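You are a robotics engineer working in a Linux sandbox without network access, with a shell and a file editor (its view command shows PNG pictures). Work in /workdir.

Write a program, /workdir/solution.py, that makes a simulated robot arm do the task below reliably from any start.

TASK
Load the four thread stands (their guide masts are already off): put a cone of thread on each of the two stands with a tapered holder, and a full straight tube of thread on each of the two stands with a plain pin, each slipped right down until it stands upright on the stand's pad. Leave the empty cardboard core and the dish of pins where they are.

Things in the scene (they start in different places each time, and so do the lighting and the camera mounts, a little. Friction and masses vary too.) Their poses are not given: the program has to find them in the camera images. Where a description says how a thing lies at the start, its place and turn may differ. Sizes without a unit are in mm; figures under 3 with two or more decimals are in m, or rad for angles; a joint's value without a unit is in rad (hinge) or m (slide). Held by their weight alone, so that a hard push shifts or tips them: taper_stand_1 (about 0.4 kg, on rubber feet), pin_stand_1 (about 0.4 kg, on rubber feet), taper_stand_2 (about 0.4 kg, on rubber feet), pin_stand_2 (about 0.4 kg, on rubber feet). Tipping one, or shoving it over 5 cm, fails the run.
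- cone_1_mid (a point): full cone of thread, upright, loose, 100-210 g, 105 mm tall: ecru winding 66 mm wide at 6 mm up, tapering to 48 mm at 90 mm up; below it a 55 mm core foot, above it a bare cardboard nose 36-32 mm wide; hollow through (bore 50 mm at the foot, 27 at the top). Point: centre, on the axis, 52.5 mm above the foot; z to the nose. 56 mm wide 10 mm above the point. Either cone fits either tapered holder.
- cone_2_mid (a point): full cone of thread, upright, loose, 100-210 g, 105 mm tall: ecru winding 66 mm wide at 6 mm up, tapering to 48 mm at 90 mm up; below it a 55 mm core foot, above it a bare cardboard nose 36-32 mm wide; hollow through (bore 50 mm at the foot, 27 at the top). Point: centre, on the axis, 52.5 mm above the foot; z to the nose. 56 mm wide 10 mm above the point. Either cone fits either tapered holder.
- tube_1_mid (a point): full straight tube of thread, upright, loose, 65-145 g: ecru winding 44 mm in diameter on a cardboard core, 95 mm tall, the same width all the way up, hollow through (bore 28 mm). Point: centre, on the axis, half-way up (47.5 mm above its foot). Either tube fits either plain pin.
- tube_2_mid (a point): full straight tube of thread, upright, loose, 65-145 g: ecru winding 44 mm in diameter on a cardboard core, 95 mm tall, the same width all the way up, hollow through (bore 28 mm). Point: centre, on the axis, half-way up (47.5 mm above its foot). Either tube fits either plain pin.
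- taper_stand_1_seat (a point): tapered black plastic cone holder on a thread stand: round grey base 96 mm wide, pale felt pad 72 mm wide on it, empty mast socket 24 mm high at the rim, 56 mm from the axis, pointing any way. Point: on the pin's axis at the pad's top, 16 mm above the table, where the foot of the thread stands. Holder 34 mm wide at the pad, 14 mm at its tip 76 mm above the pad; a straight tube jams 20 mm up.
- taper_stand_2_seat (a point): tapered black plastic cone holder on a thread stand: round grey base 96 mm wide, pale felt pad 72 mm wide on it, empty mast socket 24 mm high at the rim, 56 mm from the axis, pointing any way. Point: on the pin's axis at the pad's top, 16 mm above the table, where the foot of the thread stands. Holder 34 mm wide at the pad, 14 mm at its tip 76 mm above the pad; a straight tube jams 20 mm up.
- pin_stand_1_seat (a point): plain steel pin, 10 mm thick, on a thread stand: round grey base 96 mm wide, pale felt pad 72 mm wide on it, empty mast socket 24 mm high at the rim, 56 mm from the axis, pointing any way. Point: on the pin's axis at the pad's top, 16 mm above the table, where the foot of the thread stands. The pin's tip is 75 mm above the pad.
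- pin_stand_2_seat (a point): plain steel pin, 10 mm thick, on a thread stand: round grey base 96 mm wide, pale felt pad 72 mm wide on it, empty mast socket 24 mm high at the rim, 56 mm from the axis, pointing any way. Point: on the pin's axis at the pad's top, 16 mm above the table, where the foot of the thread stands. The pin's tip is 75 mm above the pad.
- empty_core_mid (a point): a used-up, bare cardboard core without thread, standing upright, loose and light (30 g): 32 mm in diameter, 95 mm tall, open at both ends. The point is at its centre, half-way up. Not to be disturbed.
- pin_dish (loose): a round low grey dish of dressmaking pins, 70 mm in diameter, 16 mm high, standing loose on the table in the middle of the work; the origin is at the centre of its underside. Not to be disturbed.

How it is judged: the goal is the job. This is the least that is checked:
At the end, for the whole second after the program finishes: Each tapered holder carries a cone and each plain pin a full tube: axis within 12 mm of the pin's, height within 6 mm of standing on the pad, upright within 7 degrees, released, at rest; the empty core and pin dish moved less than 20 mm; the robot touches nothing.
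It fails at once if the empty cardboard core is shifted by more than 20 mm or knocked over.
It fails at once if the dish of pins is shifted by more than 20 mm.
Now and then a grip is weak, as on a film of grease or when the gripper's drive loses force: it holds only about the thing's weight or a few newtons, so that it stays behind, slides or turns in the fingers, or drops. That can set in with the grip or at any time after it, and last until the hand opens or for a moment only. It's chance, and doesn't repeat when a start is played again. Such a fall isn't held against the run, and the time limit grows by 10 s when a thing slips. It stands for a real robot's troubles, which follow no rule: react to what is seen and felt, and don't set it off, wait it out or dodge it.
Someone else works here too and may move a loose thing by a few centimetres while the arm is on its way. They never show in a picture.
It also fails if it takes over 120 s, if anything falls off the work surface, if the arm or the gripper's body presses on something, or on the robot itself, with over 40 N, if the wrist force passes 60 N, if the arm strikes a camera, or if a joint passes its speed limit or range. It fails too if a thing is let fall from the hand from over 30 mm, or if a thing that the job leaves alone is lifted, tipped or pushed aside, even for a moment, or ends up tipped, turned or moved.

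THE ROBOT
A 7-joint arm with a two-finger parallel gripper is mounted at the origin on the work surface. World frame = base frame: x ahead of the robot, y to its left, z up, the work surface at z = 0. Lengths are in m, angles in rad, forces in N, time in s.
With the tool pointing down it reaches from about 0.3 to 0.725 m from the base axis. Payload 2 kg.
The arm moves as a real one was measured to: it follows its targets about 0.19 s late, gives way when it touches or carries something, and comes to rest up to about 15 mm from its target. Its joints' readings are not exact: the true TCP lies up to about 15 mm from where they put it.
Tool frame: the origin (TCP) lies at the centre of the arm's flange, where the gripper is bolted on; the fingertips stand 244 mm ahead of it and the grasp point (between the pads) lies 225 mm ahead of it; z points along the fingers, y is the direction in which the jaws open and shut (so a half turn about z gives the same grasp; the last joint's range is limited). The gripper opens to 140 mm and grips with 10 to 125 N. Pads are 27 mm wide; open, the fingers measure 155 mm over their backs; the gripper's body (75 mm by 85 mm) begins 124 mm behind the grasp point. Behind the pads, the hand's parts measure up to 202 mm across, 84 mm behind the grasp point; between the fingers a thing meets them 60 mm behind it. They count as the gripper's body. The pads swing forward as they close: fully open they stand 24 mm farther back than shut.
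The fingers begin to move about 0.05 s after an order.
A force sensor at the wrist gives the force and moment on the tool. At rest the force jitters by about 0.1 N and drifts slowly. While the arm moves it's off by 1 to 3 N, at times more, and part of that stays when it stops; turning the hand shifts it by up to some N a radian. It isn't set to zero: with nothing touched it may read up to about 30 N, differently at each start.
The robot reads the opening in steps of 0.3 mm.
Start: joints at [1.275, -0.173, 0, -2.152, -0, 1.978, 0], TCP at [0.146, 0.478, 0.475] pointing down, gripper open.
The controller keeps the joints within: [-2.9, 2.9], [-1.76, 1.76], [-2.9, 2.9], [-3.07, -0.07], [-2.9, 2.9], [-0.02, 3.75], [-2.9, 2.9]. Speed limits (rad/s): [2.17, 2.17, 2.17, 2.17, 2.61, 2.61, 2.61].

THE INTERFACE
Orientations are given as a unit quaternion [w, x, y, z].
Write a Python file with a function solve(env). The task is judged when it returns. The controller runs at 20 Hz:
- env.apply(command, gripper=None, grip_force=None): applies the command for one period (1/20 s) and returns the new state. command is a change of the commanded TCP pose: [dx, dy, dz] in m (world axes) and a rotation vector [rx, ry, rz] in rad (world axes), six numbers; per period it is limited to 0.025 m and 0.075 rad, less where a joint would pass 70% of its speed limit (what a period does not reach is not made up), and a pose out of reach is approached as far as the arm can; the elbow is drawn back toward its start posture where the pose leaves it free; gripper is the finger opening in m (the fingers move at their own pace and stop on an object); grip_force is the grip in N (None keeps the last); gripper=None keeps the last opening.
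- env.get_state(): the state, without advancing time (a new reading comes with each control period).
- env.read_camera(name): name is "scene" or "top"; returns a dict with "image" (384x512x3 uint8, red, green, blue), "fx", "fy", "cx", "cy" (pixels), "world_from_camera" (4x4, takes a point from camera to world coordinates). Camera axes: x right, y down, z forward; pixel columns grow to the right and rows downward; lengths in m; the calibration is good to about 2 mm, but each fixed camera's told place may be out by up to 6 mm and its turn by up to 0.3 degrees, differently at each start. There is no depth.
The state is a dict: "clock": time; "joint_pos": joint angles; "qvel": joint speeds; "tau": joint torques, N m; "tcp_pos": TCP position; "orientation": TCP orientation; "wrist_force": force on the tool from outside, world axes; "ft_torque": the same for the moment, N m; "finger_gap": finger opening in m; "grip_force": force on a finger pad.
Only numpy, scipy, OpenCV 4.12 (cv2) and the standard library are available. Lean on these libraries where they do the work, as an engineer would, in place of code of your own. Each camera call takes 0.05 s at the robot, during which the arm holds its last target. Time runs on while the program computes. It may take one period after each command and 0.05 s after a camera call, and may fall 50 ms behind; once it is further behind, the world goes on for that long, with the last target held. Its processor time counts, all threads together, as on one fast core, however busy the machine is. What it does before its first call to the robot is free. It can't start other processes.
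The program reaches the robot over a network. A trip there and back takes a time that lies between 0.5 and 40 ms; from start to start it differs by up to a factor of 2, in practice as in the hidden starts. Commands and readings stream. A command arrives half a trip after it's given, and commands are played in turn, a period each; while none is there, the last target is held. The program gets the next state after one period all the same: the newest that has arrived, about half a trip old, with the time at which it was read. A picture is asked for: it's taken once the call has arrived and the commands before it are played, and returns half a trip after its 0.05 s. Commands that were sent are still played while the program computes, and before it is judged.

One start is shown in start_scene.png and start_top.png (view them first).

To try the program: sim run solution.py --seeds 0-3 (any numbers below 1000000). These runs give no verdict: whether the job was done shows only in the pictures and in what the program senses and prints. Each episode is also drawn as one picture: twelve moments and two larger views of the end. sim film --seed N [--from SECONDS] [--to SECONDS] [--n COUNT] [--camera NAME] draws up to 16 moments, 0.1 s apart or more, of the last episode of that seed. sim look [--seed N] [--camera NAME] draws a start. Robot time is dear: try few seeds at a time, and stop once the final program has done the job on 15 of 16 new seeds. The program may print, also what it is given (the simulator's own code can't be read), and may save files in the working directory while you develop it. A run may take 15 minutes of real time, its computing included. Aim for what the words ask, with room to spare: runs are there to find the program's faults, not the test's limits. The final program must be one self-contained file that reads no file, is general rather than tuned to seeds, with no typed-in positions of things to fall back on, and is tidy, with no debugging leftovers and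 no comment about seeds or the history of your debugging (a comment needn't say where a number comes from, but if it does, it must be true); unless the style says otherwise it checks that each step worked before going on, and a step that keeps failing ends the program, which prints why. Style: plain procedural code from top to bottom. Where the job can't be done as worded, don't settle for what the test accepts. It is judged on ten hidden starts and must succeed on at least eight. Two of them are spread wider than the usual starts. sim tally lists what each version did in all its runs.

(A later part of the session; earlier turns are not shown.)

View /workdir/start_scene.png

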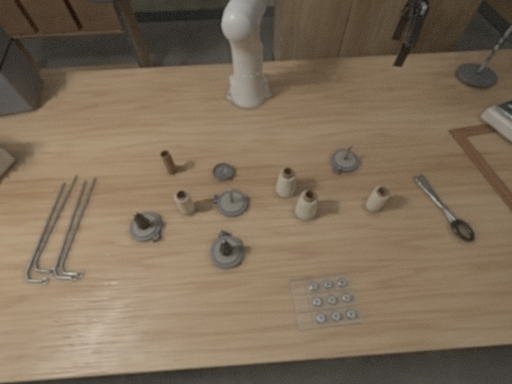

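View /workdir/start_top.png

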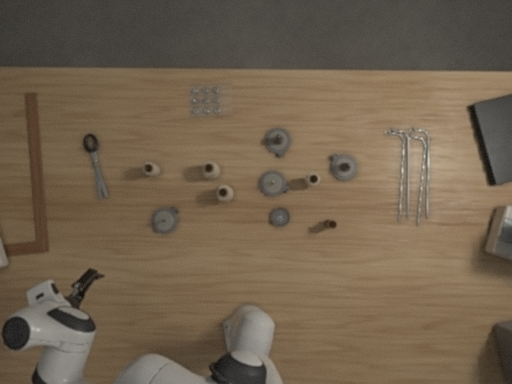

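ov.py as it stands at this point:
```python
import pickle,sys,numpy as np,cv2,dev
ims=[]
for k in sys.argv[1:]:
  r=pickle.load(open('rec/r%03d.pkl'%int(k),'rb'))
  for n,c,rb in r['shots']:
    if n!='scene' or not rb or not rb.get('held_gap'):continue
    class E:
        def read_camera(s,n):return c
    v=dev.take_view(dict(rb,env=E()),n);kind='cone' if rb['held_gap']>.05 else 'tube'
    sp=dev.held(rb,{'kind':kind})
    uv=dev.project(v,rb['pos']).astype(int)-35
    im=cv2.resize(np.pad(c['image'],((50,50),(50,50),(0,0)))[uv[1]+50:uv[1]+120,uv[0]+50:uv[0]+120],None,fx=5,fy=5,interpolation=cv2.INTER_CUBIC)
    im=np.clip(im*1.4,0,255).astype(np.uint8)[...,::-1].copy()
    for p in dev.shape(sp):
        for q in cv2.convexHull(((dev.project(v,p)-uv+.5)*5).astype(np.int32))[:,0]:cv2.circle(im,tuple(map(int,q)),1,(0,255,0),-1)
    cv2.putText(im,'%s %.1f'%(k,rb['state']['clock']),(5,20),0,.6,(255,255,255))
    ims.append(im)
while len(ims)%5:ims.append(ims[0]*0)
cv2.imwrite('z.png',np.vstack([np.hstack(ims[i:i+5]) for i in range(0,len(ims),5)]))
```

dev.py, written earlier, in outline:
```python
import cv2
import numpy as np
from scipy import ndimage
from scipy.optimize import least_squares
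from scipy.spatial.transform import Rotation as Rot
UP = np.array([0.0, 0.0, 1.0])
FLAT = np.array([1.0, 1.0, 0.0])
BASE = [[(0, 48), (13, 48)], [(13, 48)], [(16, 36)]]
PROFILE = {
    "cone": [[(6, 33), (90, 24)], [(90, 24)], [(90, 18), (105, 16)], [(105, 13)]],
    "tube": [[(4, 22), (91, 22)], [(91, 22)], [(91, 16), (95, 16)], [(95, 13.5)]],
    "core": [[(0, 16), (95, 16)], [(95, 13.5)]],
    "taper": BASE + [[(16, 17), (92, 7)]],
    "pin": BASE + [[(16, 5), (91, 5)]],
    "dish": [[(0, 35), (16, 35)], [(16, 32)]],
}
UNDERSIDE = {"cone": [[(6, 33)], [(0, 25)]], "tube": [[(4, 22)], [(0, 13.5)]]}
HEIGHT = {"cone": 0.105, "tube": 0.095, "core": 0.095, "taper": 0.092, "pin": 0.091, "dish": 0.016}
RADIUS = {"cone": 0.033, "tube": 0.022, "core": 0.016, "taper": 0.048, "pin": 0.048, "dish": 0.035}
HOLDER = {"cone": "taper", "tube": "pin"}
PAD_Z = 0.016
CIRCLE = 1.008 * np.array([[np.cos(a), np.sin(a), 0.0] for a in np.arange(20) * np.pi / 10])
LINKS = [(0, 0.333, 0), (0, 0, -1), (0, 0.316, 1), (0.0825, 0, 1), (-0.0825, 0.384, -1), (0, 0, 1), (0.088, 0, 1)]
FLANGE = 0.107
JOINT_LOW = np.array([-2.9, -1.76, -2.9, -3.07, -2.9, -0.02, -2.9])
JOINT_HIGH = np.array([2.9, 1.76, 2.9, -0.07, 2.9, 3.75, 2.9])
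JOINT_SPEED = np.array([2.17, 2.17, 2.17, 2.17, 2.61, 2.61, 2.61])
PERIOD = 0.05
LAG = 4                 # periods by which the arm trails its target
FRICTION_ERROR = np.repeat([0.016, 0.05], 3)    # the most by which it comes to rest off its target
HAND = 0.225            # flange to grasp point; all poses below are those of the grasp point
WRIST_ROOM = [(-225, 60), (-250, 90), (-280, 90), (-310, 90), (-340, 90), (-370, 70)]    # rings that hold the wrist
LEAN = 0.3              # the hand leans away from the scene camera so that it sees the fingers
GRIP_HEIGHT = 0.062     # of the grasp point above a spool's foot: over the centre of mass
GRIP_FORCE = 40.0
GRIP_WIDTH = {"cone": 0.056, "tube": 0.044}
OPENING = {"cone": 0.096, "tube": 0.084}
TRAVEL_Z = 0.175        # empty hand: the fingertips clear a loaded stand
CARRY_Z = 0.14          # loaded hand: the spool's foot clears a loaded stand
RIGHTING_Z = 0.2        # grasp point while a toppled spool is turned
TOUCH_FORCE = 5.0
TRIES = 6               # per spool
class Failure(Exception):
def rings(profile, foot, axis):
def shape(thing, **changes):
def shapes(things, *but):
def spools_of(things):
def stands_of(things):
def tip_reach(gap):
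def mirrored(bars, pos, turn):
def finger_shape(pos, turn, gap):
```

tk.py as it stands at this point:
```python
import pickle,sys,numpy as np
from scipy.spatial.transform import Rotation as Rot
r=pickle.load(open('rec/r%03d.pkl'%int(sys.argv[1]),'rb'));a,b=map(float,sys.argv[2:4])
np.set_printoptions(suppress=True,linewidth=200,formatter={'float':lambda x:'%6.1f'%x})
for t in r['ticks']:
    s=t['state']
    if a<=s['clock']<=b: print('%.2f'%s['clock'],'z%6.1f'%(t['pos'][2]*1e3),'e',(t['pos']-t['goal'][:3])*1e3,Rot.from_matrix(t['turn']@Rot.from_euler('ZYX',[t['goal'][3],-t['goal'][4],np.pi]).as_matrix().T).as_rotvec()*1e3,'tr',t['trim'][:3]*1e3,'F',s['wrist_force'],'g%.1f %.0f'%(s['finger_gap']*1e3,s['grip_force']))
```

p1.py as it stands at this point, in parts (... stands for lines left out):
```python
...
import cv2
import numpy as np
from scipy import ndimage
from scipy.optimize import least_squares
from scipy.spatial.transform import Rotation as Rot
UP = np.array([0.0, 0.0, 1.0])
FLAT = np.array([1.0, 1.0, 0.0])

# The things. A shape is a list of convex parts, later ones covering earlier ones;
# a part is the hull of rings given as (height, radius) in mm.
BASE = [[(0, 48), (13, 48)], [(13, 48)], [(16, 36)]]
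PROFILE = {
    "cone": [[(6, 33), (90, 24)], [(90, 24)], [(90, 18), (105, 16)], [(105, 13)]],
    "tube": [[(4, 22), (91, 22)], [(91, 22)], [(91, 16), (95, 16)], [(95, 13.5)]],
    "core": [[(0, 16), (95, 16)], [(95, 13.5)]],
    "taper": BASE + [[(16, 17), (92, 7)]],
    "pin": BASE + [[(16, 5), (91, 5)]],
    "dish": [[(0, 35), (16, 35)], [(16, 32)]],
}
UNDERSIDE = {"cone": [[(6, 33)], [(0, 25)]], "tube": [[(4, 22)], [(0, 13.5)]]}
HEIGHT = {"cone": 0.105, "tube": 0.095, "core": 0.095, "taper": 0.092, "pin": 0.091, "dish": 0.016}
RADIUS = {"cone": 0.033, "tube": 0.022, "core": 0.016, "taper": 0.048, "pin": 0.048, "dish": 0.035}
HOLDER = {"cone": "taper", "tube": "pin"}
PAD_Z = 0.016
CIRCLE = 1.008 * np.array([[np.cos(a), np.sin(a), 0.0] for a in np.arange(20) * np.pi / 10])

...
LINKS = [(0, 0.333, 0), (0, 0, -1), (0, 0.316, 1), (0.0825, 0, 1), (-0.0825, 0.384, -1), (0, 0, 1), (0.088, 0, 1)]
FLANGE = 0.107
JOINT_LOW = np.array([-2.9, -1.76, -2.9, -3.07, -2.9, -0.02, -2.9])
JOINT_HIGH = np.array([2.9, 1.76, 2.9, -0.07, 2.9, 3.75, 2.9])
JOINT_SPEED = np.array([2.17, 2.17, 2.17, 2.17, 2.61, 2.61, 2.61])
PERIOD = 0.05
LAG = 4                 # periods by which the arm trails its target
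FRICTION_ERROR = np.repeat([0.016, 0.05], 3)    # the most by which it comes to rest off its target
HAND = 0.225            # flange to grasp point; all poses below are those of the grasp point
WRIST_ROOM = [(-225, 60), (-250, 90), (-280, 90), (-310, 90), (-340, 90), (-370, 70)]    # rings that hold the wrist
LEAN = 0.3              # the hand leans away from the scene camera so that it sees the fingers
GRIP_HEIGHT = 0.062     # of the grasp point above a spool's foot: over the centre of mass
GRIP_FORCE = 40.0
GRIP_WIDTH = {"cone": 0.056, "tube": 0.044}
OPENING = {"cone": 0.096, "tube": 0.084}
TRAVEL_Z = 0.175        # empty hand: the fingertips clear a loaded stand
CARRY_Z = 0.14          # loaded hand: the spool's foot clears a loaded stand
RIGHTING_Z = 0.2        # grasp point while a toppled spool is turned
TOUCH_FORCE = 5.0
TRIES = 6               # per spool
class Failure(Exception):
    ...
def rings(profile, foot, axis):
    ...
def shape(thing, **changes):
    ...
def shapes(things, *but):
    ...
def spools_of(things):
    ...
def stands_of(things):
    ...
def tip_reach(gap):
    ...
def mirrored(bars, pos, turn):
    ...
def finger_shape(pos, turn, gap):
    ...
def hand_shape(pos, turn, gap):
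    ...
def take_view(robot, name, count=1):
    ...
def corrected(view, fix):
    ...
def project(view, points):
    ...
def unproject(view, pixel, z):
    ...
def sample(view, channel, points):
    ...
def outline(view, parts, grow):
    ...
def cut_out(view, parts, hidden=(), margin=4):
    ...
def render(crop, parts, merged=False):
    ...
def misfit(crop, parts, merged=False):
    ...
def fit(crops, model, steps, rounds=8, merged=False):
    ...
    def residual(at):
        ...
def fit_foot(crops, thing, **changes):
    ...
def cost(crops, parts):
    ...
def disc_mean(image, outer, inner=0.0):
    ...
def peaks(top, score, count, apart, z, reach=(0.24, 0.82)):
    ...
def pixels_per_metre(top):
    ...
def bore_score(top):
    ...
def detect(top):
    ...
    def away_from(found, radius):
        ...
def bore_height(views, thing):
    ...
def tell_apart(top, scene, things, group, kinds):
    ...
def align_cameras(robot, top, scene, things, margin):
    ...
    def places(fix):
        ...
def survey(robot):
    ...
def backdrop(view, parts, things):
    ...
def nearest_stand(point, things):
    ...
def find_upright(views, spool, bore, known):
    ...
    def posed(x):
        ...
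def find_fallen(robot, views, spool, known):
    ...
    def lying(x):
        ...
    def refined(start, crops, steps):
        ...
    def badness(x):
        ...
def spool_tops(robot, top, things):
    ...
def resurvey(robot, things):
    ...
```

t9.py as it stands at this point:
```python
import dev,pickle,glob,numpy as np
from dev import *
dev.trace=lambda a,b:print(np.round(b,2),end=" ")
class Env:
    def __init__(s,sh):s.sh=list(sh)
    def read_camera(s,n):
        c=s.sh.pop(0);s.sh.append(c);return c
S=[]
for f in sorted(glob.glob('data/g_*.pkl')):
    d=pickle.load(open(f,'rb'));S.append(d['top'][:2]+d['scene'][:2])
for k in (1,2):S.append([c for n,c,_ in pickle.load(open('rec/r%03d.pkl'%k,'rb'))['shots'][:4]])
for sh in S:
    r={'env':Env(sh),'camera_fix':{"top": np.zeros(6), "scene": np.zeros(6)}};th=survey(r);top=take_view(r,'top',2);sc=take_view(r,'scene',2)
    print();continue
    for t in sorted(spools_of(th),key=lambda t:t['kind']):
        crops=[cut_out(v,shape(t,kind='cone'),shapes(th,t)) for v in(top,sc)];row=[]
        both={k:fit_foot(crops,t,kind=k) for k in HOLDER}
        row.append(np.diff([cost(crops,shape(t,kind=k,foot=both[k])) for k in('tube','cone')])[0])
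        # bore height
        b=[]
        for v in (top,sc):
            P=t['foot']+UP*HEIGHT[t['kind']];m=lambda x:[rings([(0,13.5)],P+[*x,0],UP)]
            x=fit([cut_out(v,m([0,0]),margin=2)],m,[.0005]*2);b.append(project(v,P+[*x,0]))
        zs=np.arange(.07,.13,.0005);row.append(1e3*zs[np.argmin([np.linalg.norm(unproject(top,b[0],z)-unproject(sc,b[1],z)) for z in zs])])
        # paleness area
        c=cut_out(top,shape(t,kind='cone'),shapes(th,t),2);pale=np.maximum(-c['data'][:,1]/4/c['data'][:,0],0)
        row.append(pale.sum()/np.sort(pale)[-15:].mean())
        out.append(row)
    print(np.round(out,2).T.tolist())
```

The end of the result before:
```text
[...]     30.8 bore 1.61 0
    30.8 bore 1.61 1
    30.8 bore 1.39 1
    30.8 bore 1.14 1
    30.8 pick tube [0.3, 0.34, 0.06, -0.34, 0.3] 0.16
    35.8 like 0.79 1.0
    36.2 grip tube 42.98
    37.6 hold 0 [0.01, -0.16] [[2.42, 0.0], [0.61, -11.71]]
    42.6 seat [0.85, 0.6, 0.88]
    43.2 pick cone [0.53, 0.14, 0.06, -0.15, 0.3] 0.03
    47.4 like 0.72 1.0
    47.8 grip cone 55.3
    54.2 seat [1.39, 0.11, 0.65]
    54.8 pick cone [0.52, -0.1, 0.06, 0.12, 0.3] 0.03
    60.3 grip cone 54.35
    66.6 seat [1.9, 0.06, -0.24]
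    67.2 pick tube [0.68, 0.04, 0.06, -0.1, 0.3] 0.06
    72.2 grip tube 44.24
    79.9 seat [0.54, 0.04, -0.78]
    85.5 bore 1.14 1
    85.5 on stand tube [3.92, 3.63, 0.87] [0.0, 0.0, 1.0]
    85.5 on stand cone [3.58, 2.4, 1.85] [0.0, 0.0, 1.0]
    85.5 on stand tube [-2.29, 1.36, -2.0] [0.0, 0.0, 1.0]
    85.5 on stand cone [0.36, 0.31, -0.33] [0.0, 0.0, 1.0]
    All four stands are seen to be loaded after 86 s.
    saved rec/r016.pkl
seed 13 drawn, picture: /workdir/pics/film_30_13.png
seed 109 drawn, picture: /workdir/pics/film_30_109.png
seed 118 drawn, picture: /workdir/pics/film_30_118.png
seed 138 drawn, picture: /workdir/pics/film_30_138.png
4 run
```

```bash
cd /workdir; python3 ov.py 16 14; grep -a -c x /dev/null; python3 - <<'E'
import pickle
print('\n'.join(pickle.load(open('/workdir/rec/r016.pkl','rb'))['msgs'][14:48]))
E
```

View /workdir/z.png

```text
0
14.0 bore 1.6 1
14.0 bore 1.5 1
14.0 bore 1.39 1
14.0 bore 1.14 1
14.0 pick tube [0.29, 0.35, 0.06, -0.34, 0.3] 0.17
17.8 sight 0.93 [-0.7, -2.53]
17.8 there tube [-0.77, 0.16, 0.0] [-0.53, -0.5, 0.0]
17.8 like 0.97 1.0
20.3 sight 0.77 [0.22, -0.35]
20.3 there tube [2.51, -1.72, 0.0] [2.63, -2.03, 0.0]
20.3 like 0.78 1.0
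20.7 grip tube 43.29
22.1 sight 0.83 [-1.66, 1.02]
22.1 hold 2 [0.02, -0.21] [[1.42, 0.0], [-0.05, -8.31]]
26.6 contact [-1.19, -1.32, 5.19] [294.3, 347.86, 63.5]
30.8 warm -0.0
30.8 warm -0.0
30.8 warm -0.0
30.8 warm -0.0
30.8 bore 1.66 1
30.8 bore 1.61 0
30.8 bore 1.61 1
30.8 bore 1.39 1
30.8 bore 1.14 1
30.8 pick tube [0.3, 0.34, 0.06, -0.34, 0.3] 0.16
33.9 sight 0.91 [0.99, -0.24]
33.9 there tube [0.17, 0.26, 0.0] [0.23, 0.13, 0.0]
33.9 like 0.97 1.0
35.8 sight 0.75 [-0.15, -0.67]
35.8 there tube [1.4, -1.86, 0.0] [1.42, -1.96, 0.0]
35.8 like 0.79 1.0
36.2 grip tube 42.98
37.6 sight 0.85 [-1.13, 0.55]
37.6 hold 0 [0.01, -0.16] [[2.42, 0.0], [0.61, -11.71]]
```

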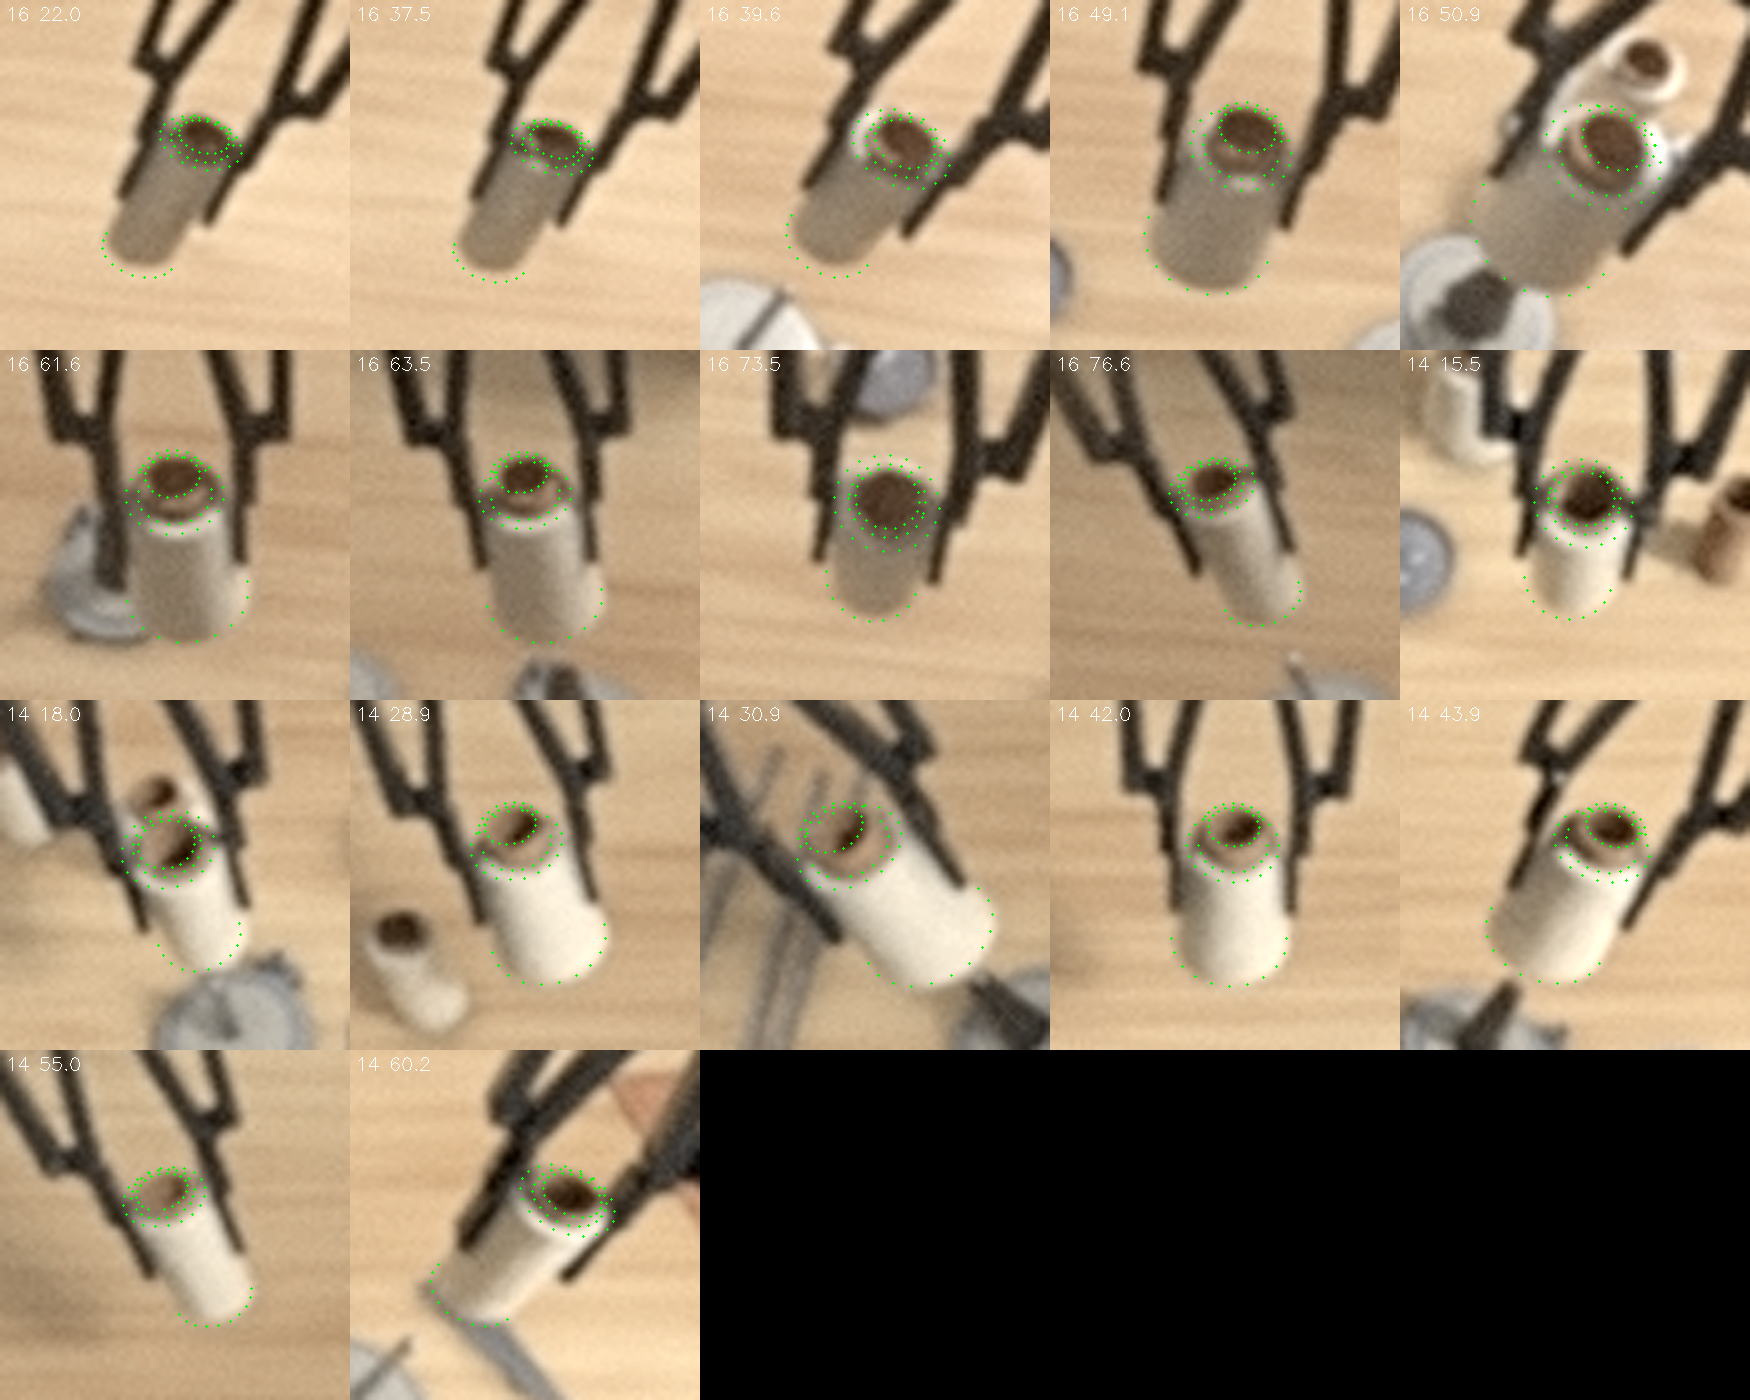

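```bash
cd /workdir; cat > t17.py <<'E'
import dev,pickle,sys,numpy as np
from dev import *
dev.trace=lambda *a:None
class Env:
    def __init__(s,sh):s.sh=list(sh)
    def read_camera(s,n):
        return s.sh.pop(0)[1] if len(s.sh)>1 else s.sh[0][1]
D={'tube':[],'cone':[]}
for k in (5,6,7,10,11,12,13,14,15,16):
    S=pickle.load(open('rec/r%03d.pkl'%k,'rb'))['shots']
    for n,c,q in S:
        if n=='scene' and q and q.get('held_gap') and q['pos'][2]>.18:
            q=dict(q,env=Env([(n,c)]));v=take_view(q,'scene');kind='cone' if q['held_gap']>.05 else 'tube'
            sight_fingers(q,v,[held(q,{'kind':kind})]);sp=held(q,{'kind':kind})
            D[kind].append((cut_out(v,shape(sp),hand_shape(q['pos'],q['turn'],q['held_gap'])),sp))
def ev(kind,prof):
    PROFILE[kind]=prof;F=[fit_foot([c],sp) for c,sp in D[kind]]
    sh=np.array([f-sp['foot'] for f,(c,sp) in zip(F,D[kind])])*1e3
    print(kind,prof,'%.3f'%np.mean([cost([c],shape(sp,foot=f)) for f,(c,sp) in zip(F,D[kind])]),sh.mean(0).round(1),sh.std(0).round(1))
T=lambda a,b,c=0:[[(a,22-c),(a+c,22),(b-c,22),(b,22-c)],[(b,22-c)],[(b,16),(95,16)],[(95,13.5)]]
for p in((4,91),(8,91),(11,91),(8,88),(4,91,3),(6,89,3),(6,91,3),(5,90,5)):ev('tube',T(*p))
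C=lambda a,b,c=0:[[(a,33-c),(a+c,33),(b-c,24),(b,24-c)],[(b,24-c)],[(b,18),(105,16)],[(105,13)]]
for p in((6,90),(9,90),(6,90,2),(4,90,2),(6,88)):ev('cone',C(*p))
E
OMP_NUM_THREADS=1 python3 t17.py
```

```text
tube [[(4, 22), (4, 22), (91, 22), (91, 22)], [(91, 22)], [(91, 16), (95, 16)], [(95, 13.5)]] 2.252 [-0.3  0.4  0. ] [1.9 1.7 0. ]
tube [[(8, 22), (8, 22), (91, 22), (91, 22)], [(91, 22)], [(91, 16), (95, 16)], [(95, 13.5)]] 2.216 [0.6 0.4 0. ] [1.7 1.9 0. ]
tube [[(11, 22), (11, 22), (91, 22), (91, 22)], [(91, 22)], [(91, 16), (95, 16)], [(95, 13.5)]] 2.207 [1.3 0.5 0. ] [1.6 2.3 0. ]
tube [[(8, 22), (8, 22), (88, 22), (88, 22)], [(88, 22)], [(88, 16), (95, 16)], [(95, 13.5)]] 2.191 [-0.2  0.4  0. ] [1.6 1.7 0. ]
tube [[(4, 19), (7, 22), (88, 22), (91, 19)], [(91, 19)], [(91, 16), (95, 16)], [(95, 13.5)]] 2.260 [0.2 0.6 0. ] [1.9 1.8 0. ]
tube [[(6, 19), (9, 22), (86, 22), (89, 19)], [(89, 19)], [(89, 16), (95, 16)], [(95, 13.5)]] 2.228 [0.8 0.5 0. ] [1.8 2.  0. ]
tube [[(6, 19), (9, 22), (88, 22), (91, 19)], [(91, 19)], [(91, 16), (95, 16)], [(95, 13.5)]] 2.249 [0.8 0.7 0. ] [1.9 2.1 0. ]
tube [[(5, 17), (10, 22), (85, 22), (90, 17)], [(90, 17)], [(90, 16), (95, 16)], [(95, 13.5)]] 2.268 [0.8 0.8 0. ] [1.8 2.1 0. ]
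cone [[(6, 33), (6, 33), (90, 24), (90, 24)], [(90, 24)], [(90, 18), (105, 16)], [(105, 13)]] 2.471 [-0.1  0.8  0. ] [1.2 1.3 0. ]
cone [[(9, 33), (9, 33), (90, 24), (90, 24)], [(90, 24)], [(90, 18), (105, 16)], [(105, 13)]] 2.483 [0.3 0.8 0. ] [1.2 1.6 0. ]
cone [[(6, 31), (8, 33), (88, 24), (90, 22)], [(90, 22)], [(90, 18), (105, 16)], [(105, 13)]] 2.484 [0.6 0.7 0. ] [1.3 1.6 0. ]
cone [[(4, 31), (6, 33), (88, 24), (90, 22)], [(90, 22)], [(90, 18), (105, 16)], [(105, 13)]] 2.478 [0.2 0.7 0. ] [1.3 1.4 0. ]
cone [[(6, 33), (6, 33), (88, 24), (88, 24)], [(88, 24)], [(88, 18), (105, 16)], [(105, 13)]] 2.485 [-0.8  0.8  0. ] [1.2 1.2 0. ]
```

```bash
cd /workdir; python3 - <<'E'
def rep(a,b):
    global s
    assert s.count(a)==1,(s.count(a),a)
    s=s.replace(a,b)
s=open('p1.py').read()
rep('[[(4, 22), (91, 22)], [(91, 22)], [(91, 16), (95, 16)], [(95, 13.5)]]','[[(8, 22), (87, 22)], [(87, 22)], [(87, 16), (95, 16)], [(95, 13.5)]]')
rep('"tube": [[(4, 22)], ','"tube": [[(8, 22)], ')
open('p1.py','w').write(s)
E
cat p1.py p2.py p3.py tail.py > dev.py; export OMP_NUM_THREADS=1; python3 t9.py | cut -c 52- | tr '\n' ' '; python3 t13.py | head -7
cat > t18.py <<'E'
import dev,pickle,sys,numpy as np
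from dev import *
class Env:
    def __init__(s,sh):s.sh=list(sh)
    def read_camera(s,n):
        return s.sh.pop(0)[1] if len(s.sh)>1 else s.sh[0][1]
N=0
for k in (2,3,4,5,6,7,10,11,12,13,14,15,16):
    S=pickle.load(open('rec/r%03d.pkl'%k,'rb'))['shots'];dev.trace=lambda *a:None
    rb={'env':Env(S[:4]),'camera_fix':{"top": np.zeros(6), "scene": np.zeros(6)}};th=survey(rb)
    dev.trace=lambda *a:print(k,a[1],np.round(a[2],2),np.round(a[3]).tolist()) if a[0]=='hold' and min(a[2])<-.03 else None
    for n,c,q in S:
        if n=='scene' and q and q.get('held_gap') and q['pos'][2]>.18:
            q=dict(q,env=Env([(n,c)]));v=take_view(q,'scene');sp={'kind':'cone' if q['held_gap']>.05 else 'tube'}
            sight_fingers(q,v,[held(q,sp)]);N+=1
            has_slipped(q,v,hand_shape(q['pos'],q['turn'],q['held_gap']),sp,[t for t in th if t['kind'] not in HOLDER])
print(N)
E
python3 t18.py
cat > inject.py <<'E'

# development harness: loosen the fingers for some periods, some periods after the n-th grip
_note, _tick = note_hold, tick
_plan = {"n": 0, "left": None}
_pick = pick
def pick(robot, *a):
    _plan["armed"] = True
    return _pick(robot, *a)
def note_hold(robot, spool):
    if _plan.pop("armed", False):
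        _plan["n"] += 1
        if _plan["n"] in SLIPS: _plan["left"], _plan["len"], _plan["by"] = SLIPS[_plan["n"]]
    return _note(robot, spool)
def tick(robot, *a, **k):
    if _plan["left"] is not None:
        _plan["left"] -= 1
        if _plan["left"] == 0: robot["gap"] = robot["held_gap"] + _plan["by"]; trace("INJECT")
        if _plan["left"] == -_plan["len"]:
            if robot["held_gap"]: robot["gap"] = 0.0
            _plan["left"] = None
    return _tick(robot, *a, **k)
E
(cat p1.py p2.py p3.py tail.py inject.py; echo 'SLIPS={1:(1,11,.003),2:(40,1,.002),3:(40,1,.002),4:(45,2,.001)}') > devdrop.py; sim run devdrop.py --seeds 20-21 | grep -v -E 'sight|lead|place|like|warm|there|bore'
```

```text
 [-0.73 -0.53  0.11  1.03]   [-1.18 -0.73  0.31  0.78]   [-0.48 -0.42  0.49  0.57]   [-1.1  -0.49  0.07  0.7 ]   [-0.89 -0.62  0.24  0.51]   [-0.66 -0.55  0.41  0.46]   [-1.   -0.65  0.26  0.36]   [-0.75 -0.54  0.8   1.09]   [-0.67 -0.56  0.19  0.21]   [-0.72 -0.7   0.25  0.41]   [-0.75 -0.65  0.5   0.54]   [-0.79 -0.62  0.48  0.8 ]   [-0.82 -0.52 -0.05  1.05]  w0.16 w0.17 w0.16 w0.16 b1.00 [2 3 4] [ 1 -1  0] [6 2 1] [-3 -1 -4]
w0.25 w0.15 w0.24 w0.23 b1.36 [1 0 0] [3 1 2] [ 3  2 -1] [ 1 -1 -1]
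w0.21 w0.22 w0.23 w0.20 b1.43 [ 0  0 -2] [2 2 0] [ 2 -1  0] [2 0 3]
w0.22 w0.21 w0.22 w0.24 b1.47 [ 0 -1 -2] [-6  6 -3] [ 3  1 -3] [ 4  2 -1]
w0.15 w0.21 w0.18 w0.16 b1.00 [3 1 3] [ 3 -2  2] [-1  0  3] [ 0  0 -1]
w0.23 w0.20 w0.29 w0.22 b1.34 [2 0 0] [ 3  0 -1] [0 0 1] [ 3 -2  2]
w0.17 w0.21 w0.29 w0.32 b1.48 [ 1  0 -2] [2 3 3] [-1  0  1] [ 8 -6  5]
14 0 [ 0.03 -0.06] [[11.0, 0.0], [10.0, 12.0]]
15 0 [-0.   -0.05] [[3.0, 0.0], [9.0, 2.0]]
91
seed 20: ran (78.87 s, 1.89 s of it while the program computed)
  peaks (forces smoothed over 0.04 s; joint_speed as a share of its limit): {'wrist_N': 8.52, 'joint_speed': 0.6}; upsets: ['cone_1 was moved 26 mm at 5.2 s']
  printed:
    7.7 contact [-3.79, -0.73, 5.18] [559.25, 158.76, 23.06]
    7.7 touch 2.43
    7.7 pick cone [0.67, 0.23, 0.06, -0.45, 0.3] 0.06
    13.0 grip cone 55.93
    13.0 INJECT
    19.7 contact [-1.98, -0.07, 5.23] [691.79, 50.24, 75.4]
    19.7 seat [1.21, -0.33, -0.47]
    20.2 pick cone [0.61, -0.08, 0.06, 0.19, 0.3] 0.04
    Looking again for a cone: it had been moved.
    26.7 on stand cone [1.97, -1.54, -0.76] [0.0, 0.0, 1.0]
    26.7 pick tube [0.44, -0.32, 0.06, 0.41, 0.3] 0.03
    33.7 grip tube 42.98
    35.8 INJECT
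    37.0 hold 0 [-0.05, -0.07] [[3.03, 0.0], [8.22, -1.01]]
    39.6 contact [-2.66, -0.48, 5.28] [445.13, -71.88, 84.01]
    39.6 seat [0.41, -0.56, 6.29]
    40.1 pick cone [0.59, -0.06, 0.06, 0.13, 0.3] 0.03
    44.9 grip cone 55.62
    46.4 hold 0 [-0.07, -0.08] [[16.14, 0.0], [15.16, -1.32]]
    47.1 INJECT
    49.0 hold 1 [-0.25, -0.27] [[26.24, 0.0], [29.96, -2.46]]
    52.2 hold 0 [0.06, -0.08] [[3.19, 0.0], [3.38, -9.92]]
    55.3 contact [-1.88, -0.65, 5.41] [399.99, 221.63, 103.79]
    55.3 seat [2.11, 0.07, -1.79]
    55.9 pick tube [0.5, -0.43, 0.06, 0.47, 0.3] 0.23
    63.9 grip tube 44.24
    66.1 INJECT
    72.7 contact [-1.71, -0.18, 5.7] [540.08, 314.16, 78.05]
    72.7 seat [0.43, 0.09, 1.05]
    77.0 on stand tube [-0.83, -1.24, 3.74] [0.0, 0.0, 1.0]
    77.0 on stand tube [0.45, -1.83, 2.64] [0.0, 0.0, 1.0]
    77.0 on stand cone [-2.34, -2.36, 3.55] [0.0, 0.0, 1.0]
    77.0 on stand cone [2.07, -1.48, -0.71] [0.0, 0.0, 1.0]
    All four stands are seen to be loaded after 77 s.
    saved rec/r018.pkl
seed 21: ran (83.17 s, 4.22 s of it while the program computed)
  peaks (forces smoothed over 0.04 s; joint_speed as a share of its limit): {'wrist_N': 8.5, 'joint_speed': 0.65}
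  printed:
    11.1 contact [-3.58, 0.74, 6.13] [520.06, -200.19, 21.56]
    11.1 touch 0.95
    11.1 pick tube [0.54, -0.05, 0.06, 0.07, 0.3] 0.02
    16.1 grip tube 43.92
    16.1 INJECT
    17.6 hold 1 [-0.61, -0.6] [[33.83, 0.0], [35.65, -0.77]]
    21.3 contact [-1.78, -0.06, 5.02] [544.81, -47.4, 103.23]
    Looking again for a tube: it slipped as it was lifted.
    25.8 on stand tube [48.26, -80.95, -16.55] [0.05, -0.0, 1.0]
    25.8 pick tube [0.54, -0.05, 0.06, 0.07, 0.3] 0.02
    31.6 grip tube 42.98
    33.1 hold 0 [0.02, 0.04] [[5.08, 0.0], [10.53, 0.51]]
    33.9 INJECT
    35.1 hold 1 [-0.23, -0.25] [[8.89, 0.0], [10.33, 1.56]]
    39.1 contact [-2.67, 0.7, 5.52] [487.84, 34.02, 87.88]
    39.1 seat [1.13, -0.93, -1.02]
    39.7 pick cone [0.69, -0.04, 0.06, 0.09, 0.3] 0.03
    44.4 grip cone 55.93
    45.8 hold 0 [-0.01, -0.01] [[13.36, 0.0], [18.78, 0.97]]
    46.5 INJECT
    47.9 hold 0 [0.01, -0.0] [[10.31, 0.0], [17.78, 1.09]]
    51.0 contact [-2.46, 0.04, 5.29] [687.61, 85.68, 79.78]
    51.0 seat [1.37, 0.02, 1.19]
    51.5 pick tube [0.35, -0.38, 0.06, 0.41, 0.3] 0.2
    57.3 grip tube 43.92
    59.6 INJECT
    64.0 contact [-2.6, -0.25, 5.59] [666.34, -187.83, 79.1]
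    64.0 seat [1.38, 0.25, 0.68]
    64.5 pick cone [0.6, -0.33, 0.06, 0.47, 0.3] 0.05
    69.3 grip cone 54.35
    77.0 contact [-1.83, -0.28, 5.24] [489.21, 276.27, 78.76]
    77.0 seat [1.08, 0.37, 0.29]
    81.1 on stand cone [2.81, 0.09, -2.64] [0.0, 0.0, 1.0]
    81.1 on stand tube [0.58, 0.62, -4.41] [0.0, 0.0, 1.0]
    81.1 on stand cone [-0.85, 0.76, 0.77] [0.0, 0.0, 1.0]
    81.1 on stand tube [2.31, -2.47, -0.28] [0.0, 0.0, 1.0]
    All four stands are seen to be loaded after 81 s.
    saved rec/r017.pkl
seed 20 drawn, picture: /workdir/pics/film_32_20.png
seed 21 drawn, picture: /workdir/pics/film_32_21.png
2 run
```

```bash
cd /workdir; (cat p1.py p2.py p3.py tail.py inject.py; echo 'SLIPS={2:(46,6,.012)}') > devdrop.py; sim run devdrop.py --seeds 22-25 | grep -v -E 'sight|lead|place|like|warm|there|bore|contact|on stand'
```

```text
seed 22: ran (70.49 s, 3.54 s of it while the program computed)
  peaks (forces smoothed over 0.04 s; joint_speed as a share of its limit): {'wrist_N': 7.96, 'joint_speed': 0.6}
  printed:
    9.6 touch 3.91
    9.6 pick tube [0.59, 0.24, 0.06, -0.44, 0.3] 0.03
    14.5 grip tube 44.24
    20.1 seat [1.26, 0.04, -0.48]
    20.6 pick cone [0.56, -0.14, 0.06, 0.7, 0.3] 0.02
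    26.2 grip cone 54.67
    27.7 hold 0 [-0.01, -0.02] [[9.65, 0.0], [9.17, 0.72]]
    28.7 INJECT
    Looking again for a cone: it slipped out of the fingers.
    33.8 pick cone [0.53, -0.24, 0.06, 0.42, 0.3] 0.03
    40.8 grip cone 55.62
    42.2 hold 0 [-0.02, -0.02] [[5.82, 0.0], [4.92, -0.19]]
    49.2 seat [0.52, 0.63, 1.83]
    49.8 pick tube [0.36, -0.32, 0.06, 0.38, 0.3] 0.1
    56.2 grip tube 43.61
    57.6 hold 0 [-0.06, -0.07] [[5.69, 0.0], [2.88, 2.0]]
    61.3 hold 0 [-0.03, -0.04] [[7.12, 0.0], [7.06, -0.76]]
    64.1 seat [0.61, 0.97, 3.27]
    All four stands are seen to be loaded after 68 s.
    saved rec/r020.pkl
seed 23: ran (116.69 s, 4.11 s of it while the program computed)
  peaks (forces smoothed over 0.04 s; joint_speed as a share of its limit): {'wrist_N': 13.24, 'joint_speed': 0.6}; upsets: ['cone_1 was moved 27 mm at 4.6 s']
  printed:
    12.1 touch 0.79
    12.1 pick cone [0.51, -0.1, 0.06, 0.23, 0.3] 0.07
    Looking again for a cone: it had been moved.
    18.1 pick cone [0.53, -0.08, 0.06, 0.2, 0.3] 0.04
    24.3 grip cone 54.67
    30.7 seat [1.8, 0.02, 0.49]
    31.3 pick tube [0.55, 0.19, 0.06, -0.33, 0.3] 0.05
    36.3 grip tube 42.98
    38.6 INJECT
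    Looking again for a tube: it slipped out of the fingers.
    45.7 toppled tube [0.74, -0.03, 0.02] 0.18
    45.7 lying [-1.84, -1.54, 114.87, -3.05, 0.27]
    45.7 standing - lying 1.21
    45.7 right tube [0.73, -0.02, 0.02, -1.13, 0.57] [0.54, -0.08, 0.05, -1.13, -1.0]
    52.8 grip [-2.26, -0.38, 14.95]
    Looking again for a tube: it had toppled and had to be picked up first.
    65.2 pick tube [0.54, -0.06, 0.06, 0.17, 0.3] 0.03
    71.4 grip tube 43.92
    78.1 seat [1.35, 0.4, 0.06]
    78.6 pick tube [0.63, 0.28, 0.06, -0.47, 0.3] 0.07
    84.4 grip tube 44.24
    93.4 seat [0.73, 0.78, -1.09]
    94.0 pick cone [0.4, 0.24, 0.06, -0.28, 0.3] 0.06
    100.8 grip cone 54.98
    109.0 seat [1.15, 0.03, -0.24]
    All four stands are seen to be loaded after 115 s.
    saved rec/r022.pkl
seed 24: ran (107.82 s, 3.02 s of it while the program computed)
  peaks (forces smoothed over 0.04 s; joint_speed as a share of its limit): {'wrist_N': 10.42, 'joint_speed': 0.69}; upsets: ['cone_1 was moved 35 mm at 2.9 s']
  printed:
    9.5 touch 0.04
    9.5 pick cone [0.41, -0.13, 0.06, 0.24, 0.3] 0.09
    14.8 grip cone 54.67
    18.8 hold 0 [-0.0, -0.01] [[6.84, 0.0], [7.05, 2.88]]
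    22.1 seat [1.63, -0.31, -0.61]
    22.6 pick cone [0.51, 0.13, 0.06, -0.16, 0.3] 0.05
    Looking again for a cone: it had been moved.
    29.3 pick tube [0.48, 0.41, 0.06, -0.59, 0.3] 0.06
    34.5 grip tube 42.98
    36.9 INJECT
    Looking again for a tube: it slipped out of the fingers.
    41.6 toppled tube [0.52, 0.23, 0.02] 0.18
    41.6 lying [10.46, -4.75, 171.7, -1.8, 1.02]
    41.6 standing - lying 1.67
    41.6 right tube [0.53, 0.22, 0.02, -0.13, 0.75] [0.54, 0.22, 0.05, -0.63, -0.8]
    47.9 grip [-0.29, -0.1, -1.5]
    Looking again for a tube: it had toppled and had to be picked up first.
    61.0 pick tube [0.54, 0.22, 0.06, -0.39, 0.3] 0.02
    66.8 grip tube 42.98
    72.7 seat [1.43, -0.05, -0.21]
    73.2 pick cone [0.48, 0.11, 0.06, -0.1, 0.3] 0.03
    78.2 grip cone 55.3
    86.2 seat [1.85, 0.18, 0.38]
    86.7 pick tube [0.67, 0.07, 0.06, -0.12, 0.3] 0.09
    92.4 grip tube 42.98
    100.2 seat [0.58, -0.16, -1.06]
    All four stands are seen to be loaded after 106 s.
    saved rec/r021.pkl
seed 25: ran (30.25 s, 2.32 s of it while the program computed)
  peaks (forces smoothed over 0.04 s; joint_speed as a share of its limit): {'wrist_N': 7.01, 'joint_speed': 0.49}
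  printed:
    8.8 touch 3.26
    8.8 pick tube [0.42, -0.02, 0.06, 0.06, 0.28] 0.05
    14.6 grip tube 44.24
    21.1 seat [1.33, 0.01, -0.19]
    21.7 pick cone [0.41, -0.31, 0.06, 0.4, 0.3] 0.05
    26.6 grip cone 54.35
    28.0 hold 1 [-0.33, -0.33] [[15.14, 0.0], [12.33, -0.53]]
    Traceback (most recent call last):
      File "/workdir/devdrop.py", line 1174, in solve
        try: _solve(_Env(env))
             ~~~~~~^^^^^^^^^^^
      File "/workdir/devdrop.py", line 1149, in solve
        load_stands(robot)
        ~~~~~~~~~~~^^^^^^^
      File "/workdir/devdrop.py", line 1139, in load_stands
      File "/workdir/devdrop.py", line 1188, in pick
        return _pick(robot, *a)
      File "/workdir/devdrop.py", line 1022, in pick
        put_down(robot, spool, spool["foot"], grasp[3])
        ~~~~~~~~^^^^^^^^^^^^^^^^^^^^^^^^^^^^^^^^^^^^^^^
      File "/workdir/devdrop.py", line 986, in put_down
        lower(robot, down[2], foot[2] + GRIP_HEIGHT - 0.025)
        ~~~~~^^^^^^^^^^^^^^^^^^^^^^^^^^^^^^^^^^^^^^^^^^^^^^^
      File "/workdir/devdrop.py", line 969, in lower
        return slide(robot, [(min(z + 0.01, robot["goals"][-1][2]), 0.065), (lowest, 0.022)])
      File "/workdir/devdrop.py", line 699, in slide
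        tick(robot, at_height(start, z), gains=[2.7, 2.7, 0, 2.7, 2.7, 2.7])
        ~~~~^^^^^^^^^^^^^^^^^^^^^^^^^^^^^^^^^^^^^^^^^^^^^^^^^^^^^^^^^^^^^^^^
      File "/workdir/devdrop.py", line 1197, in tick
        if _plan["left"] == 0: robot["gap"] = robot["held_gap"] + _plan["by"]; trace("INJECT")
                                              ~~~~~~~~~~~~~~~~~~^~~~~~~~~~~~~
    TypeError: unsupported operand type(s) for +: 'NoneType' and 'float'
    saved rec/r019.pkl
seed 22 drawn, picture: /workdir/pics/film_36_22.png
seed 23 drawn, picture: /workdir/pics/film_36_23.png
seed 24 drawn, picture: /workdir/pics/film_36_24.png
seed 25 drawn, picture: /workdir/pics/film_36_25.png
4 run
```

```bash
cd /workdir; wc -l p?.py; grep -h '^def ' p?.py | sort | uniq -d; python3 ov.py 19 20 18; python3 tk.py 19 25.9 28.1 | awk 'NR%2'; python3 - <<'E'
import pickle
print('\n'.join(pickle.load(open('/workdir/rec/r019.pkl','rb'))['msgs'][-12:]))
E
```

View /workdir/z.png

```text
  502 p1.py
  362 p2.py
  288 p3.py
 1152 total
25.94 z  72.8 e [   0.1    0.2   10.8] [   1.2    3.9    1.2] tr [   1.7   -4.5    5.7] F [   1.5  -11.0    0.3] g96.1 0
26.04 z  67.3 e [  -1.0    0.2    5.3] [   2.0    8.2    1.7] tr [   1.7   -4.6    4.6] F [   1.4  -11.9    0.5] g96.1 0
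26.14 z  66.1 e [  -1.1    0.0    4.1] [   2.4    8.1    1.6] tr [   2.0   -4.6    3.3] F [   1.1  -11.1    0.6] g96.1 0
26.32 z  66.8 e [   0.6    0.2    4.8] [   2.7    3.3    3.9] tr [   2.0   -4.6    3.3] F [   1.0  -10.9    1.0] g96.1 0
26.42 z  66.9 e [   0.9   -0.2    4.9] [   2.4    1.8    3.2] tr [   2.0   -4.6    3.3] F [   0.7  -10.7    0.9] g77.7 0
26.52 z  67.3 e [   1.1   -0.8    5.3] [   1.4    0.2    1.5] tr [   2.0   -4.6    3.3] F [  -0.3   -7.6    3.9] g54.7 41
26.62 z  67.6 e [   1.4   -1.3    5.6] [   0.6   -0.9    0.6] tr [   2.0   -4.6    3.3] F [   0.7  -11.0    2.5] g54.4 40
26.72 z  67.6 e [   1.4   -1.3    1.8] [   0.8   -1.0    0.4] tr [   1.6   -4.3    3.3] F [   0.6  -11.0    2.4] g54.4 40
26.82 z  67.6 e [   1.4   -1.3   -6.9] [   0.9   -1.2    0.3] tr [   1.3   -3.9    3.3] F [   0.5  -10.9    2.5] g54.4 40
26.92 z  68.1 e [   1.5   -1.5  -20.2] [   0.5   -2.0    0.1] tr [   0.9   -3.5    3.3] F [   1.1  -11.2   -0.4] g54.4 40
27.02 z  71.1 e [   2.4   -2.8  -35.9] [  -4.2   -5.6    1.6] tr [   0.4   -3.1    3.3] F [   1.2  -11.3   -1.4] g54.4 40
27.12 z  79.7 e [   3.5   -4.9  -47.3] [ -11.6   -8.0    4.7] tr [  -0.3   -2.1    3.3] F [   1.5  -12.6   -1.8] g54.4 40
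27.22 z  95.5 e [   4.8   -5.0  -51.5] [ -10.5   -8.8    7.1] tr [  -1.3   -0.8    3.3] F [   0.5  -11.1   -1.6] g54.4 40
27.32 z 116.6 e [   6.2   -4.4  -50.4] [  -6.8  -11.3    7.9] tr [  -2.7    0.5    3.3] F [   2.2  -11.8   -0.2] g54.4 40
27.42 z 139.6 e [   6.5   -3.3  -45.0] [  -3.2  -14.0    7.4] tr [  -4.4    1.7    3.3] F [   1.2  -11.7    0.7] g54.4 40
27.52 z 161.9 e [   5.6   -1.9  -35.2] [  -0.9  -15.7    5.9] tr [  -6.2    2.4    3.3] F [   0.9  -11.7   -1.9] g52.5 40
27.62 z 181.1 e [   3.8   -0.5  -20.9] [   0.1  -16.3    3.5] tr [  -7.6    2.9    3.3] F [   0.2  -10.1    0.1] g51.5 40
27.72 z 195.1 e [   1.8    0.6   -6.9] [  -1.0  -16.2    0.8] tr [  -8.4    2.9    3.3] F [   0.2   -9.1    1.2] g51.5 40
27.82 z 202.0 e [  -0.0    1.2    0.0] [  -3.2  -15.1   -1.9] tr [  -8.8    2.7    3.3] F [   0.8  -11.4    0.9] g51.5 40
27.92 z 203.1 e [  -1.5    1.6    1.1] [  -3.6  -10.8   -3.2] tr [  -8.8    2.7    3.3] F [   0.7  -11.0    0.5] g51.5 40
28.08 z 202.5 e [  -2.8    1.8    0.5] [  -3.4   -5.8   -3.3] tr [  -7.9    2.5    3.0] F [   0.8  -11.0   -0.2] g51.5 40
21.1 contact [-2.14, 0.51, 5.16] [520.09, -161.39, 78.92]
21.1 seat [1.33, 0.01, -0.19]
21.7 pick cone [0.41, -0.31, 0.06, 0.4, 0.3] 0.05
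24.7 sight 0.9 [1.78, 1.76]
24.7 there cone [0.15, 0.07, 0.0] [-0.72, -0.11, 0.0]
24.7 like 0.99 1.0
26.3 sight 0.82 [0.92, 1.75]
26.3 there cone [-0.36, -0.14, 0.0] [-1.22, -0.27, 0.0]
26.3 like 0.99 1.0
26.6 grip cone 54.35
28.0 sight 0.9 [-0.1, -0.83]
28.0 hold 1 [-0.33, -0.33] [[15.14, 0.0], [12.33, -0.53]]
```

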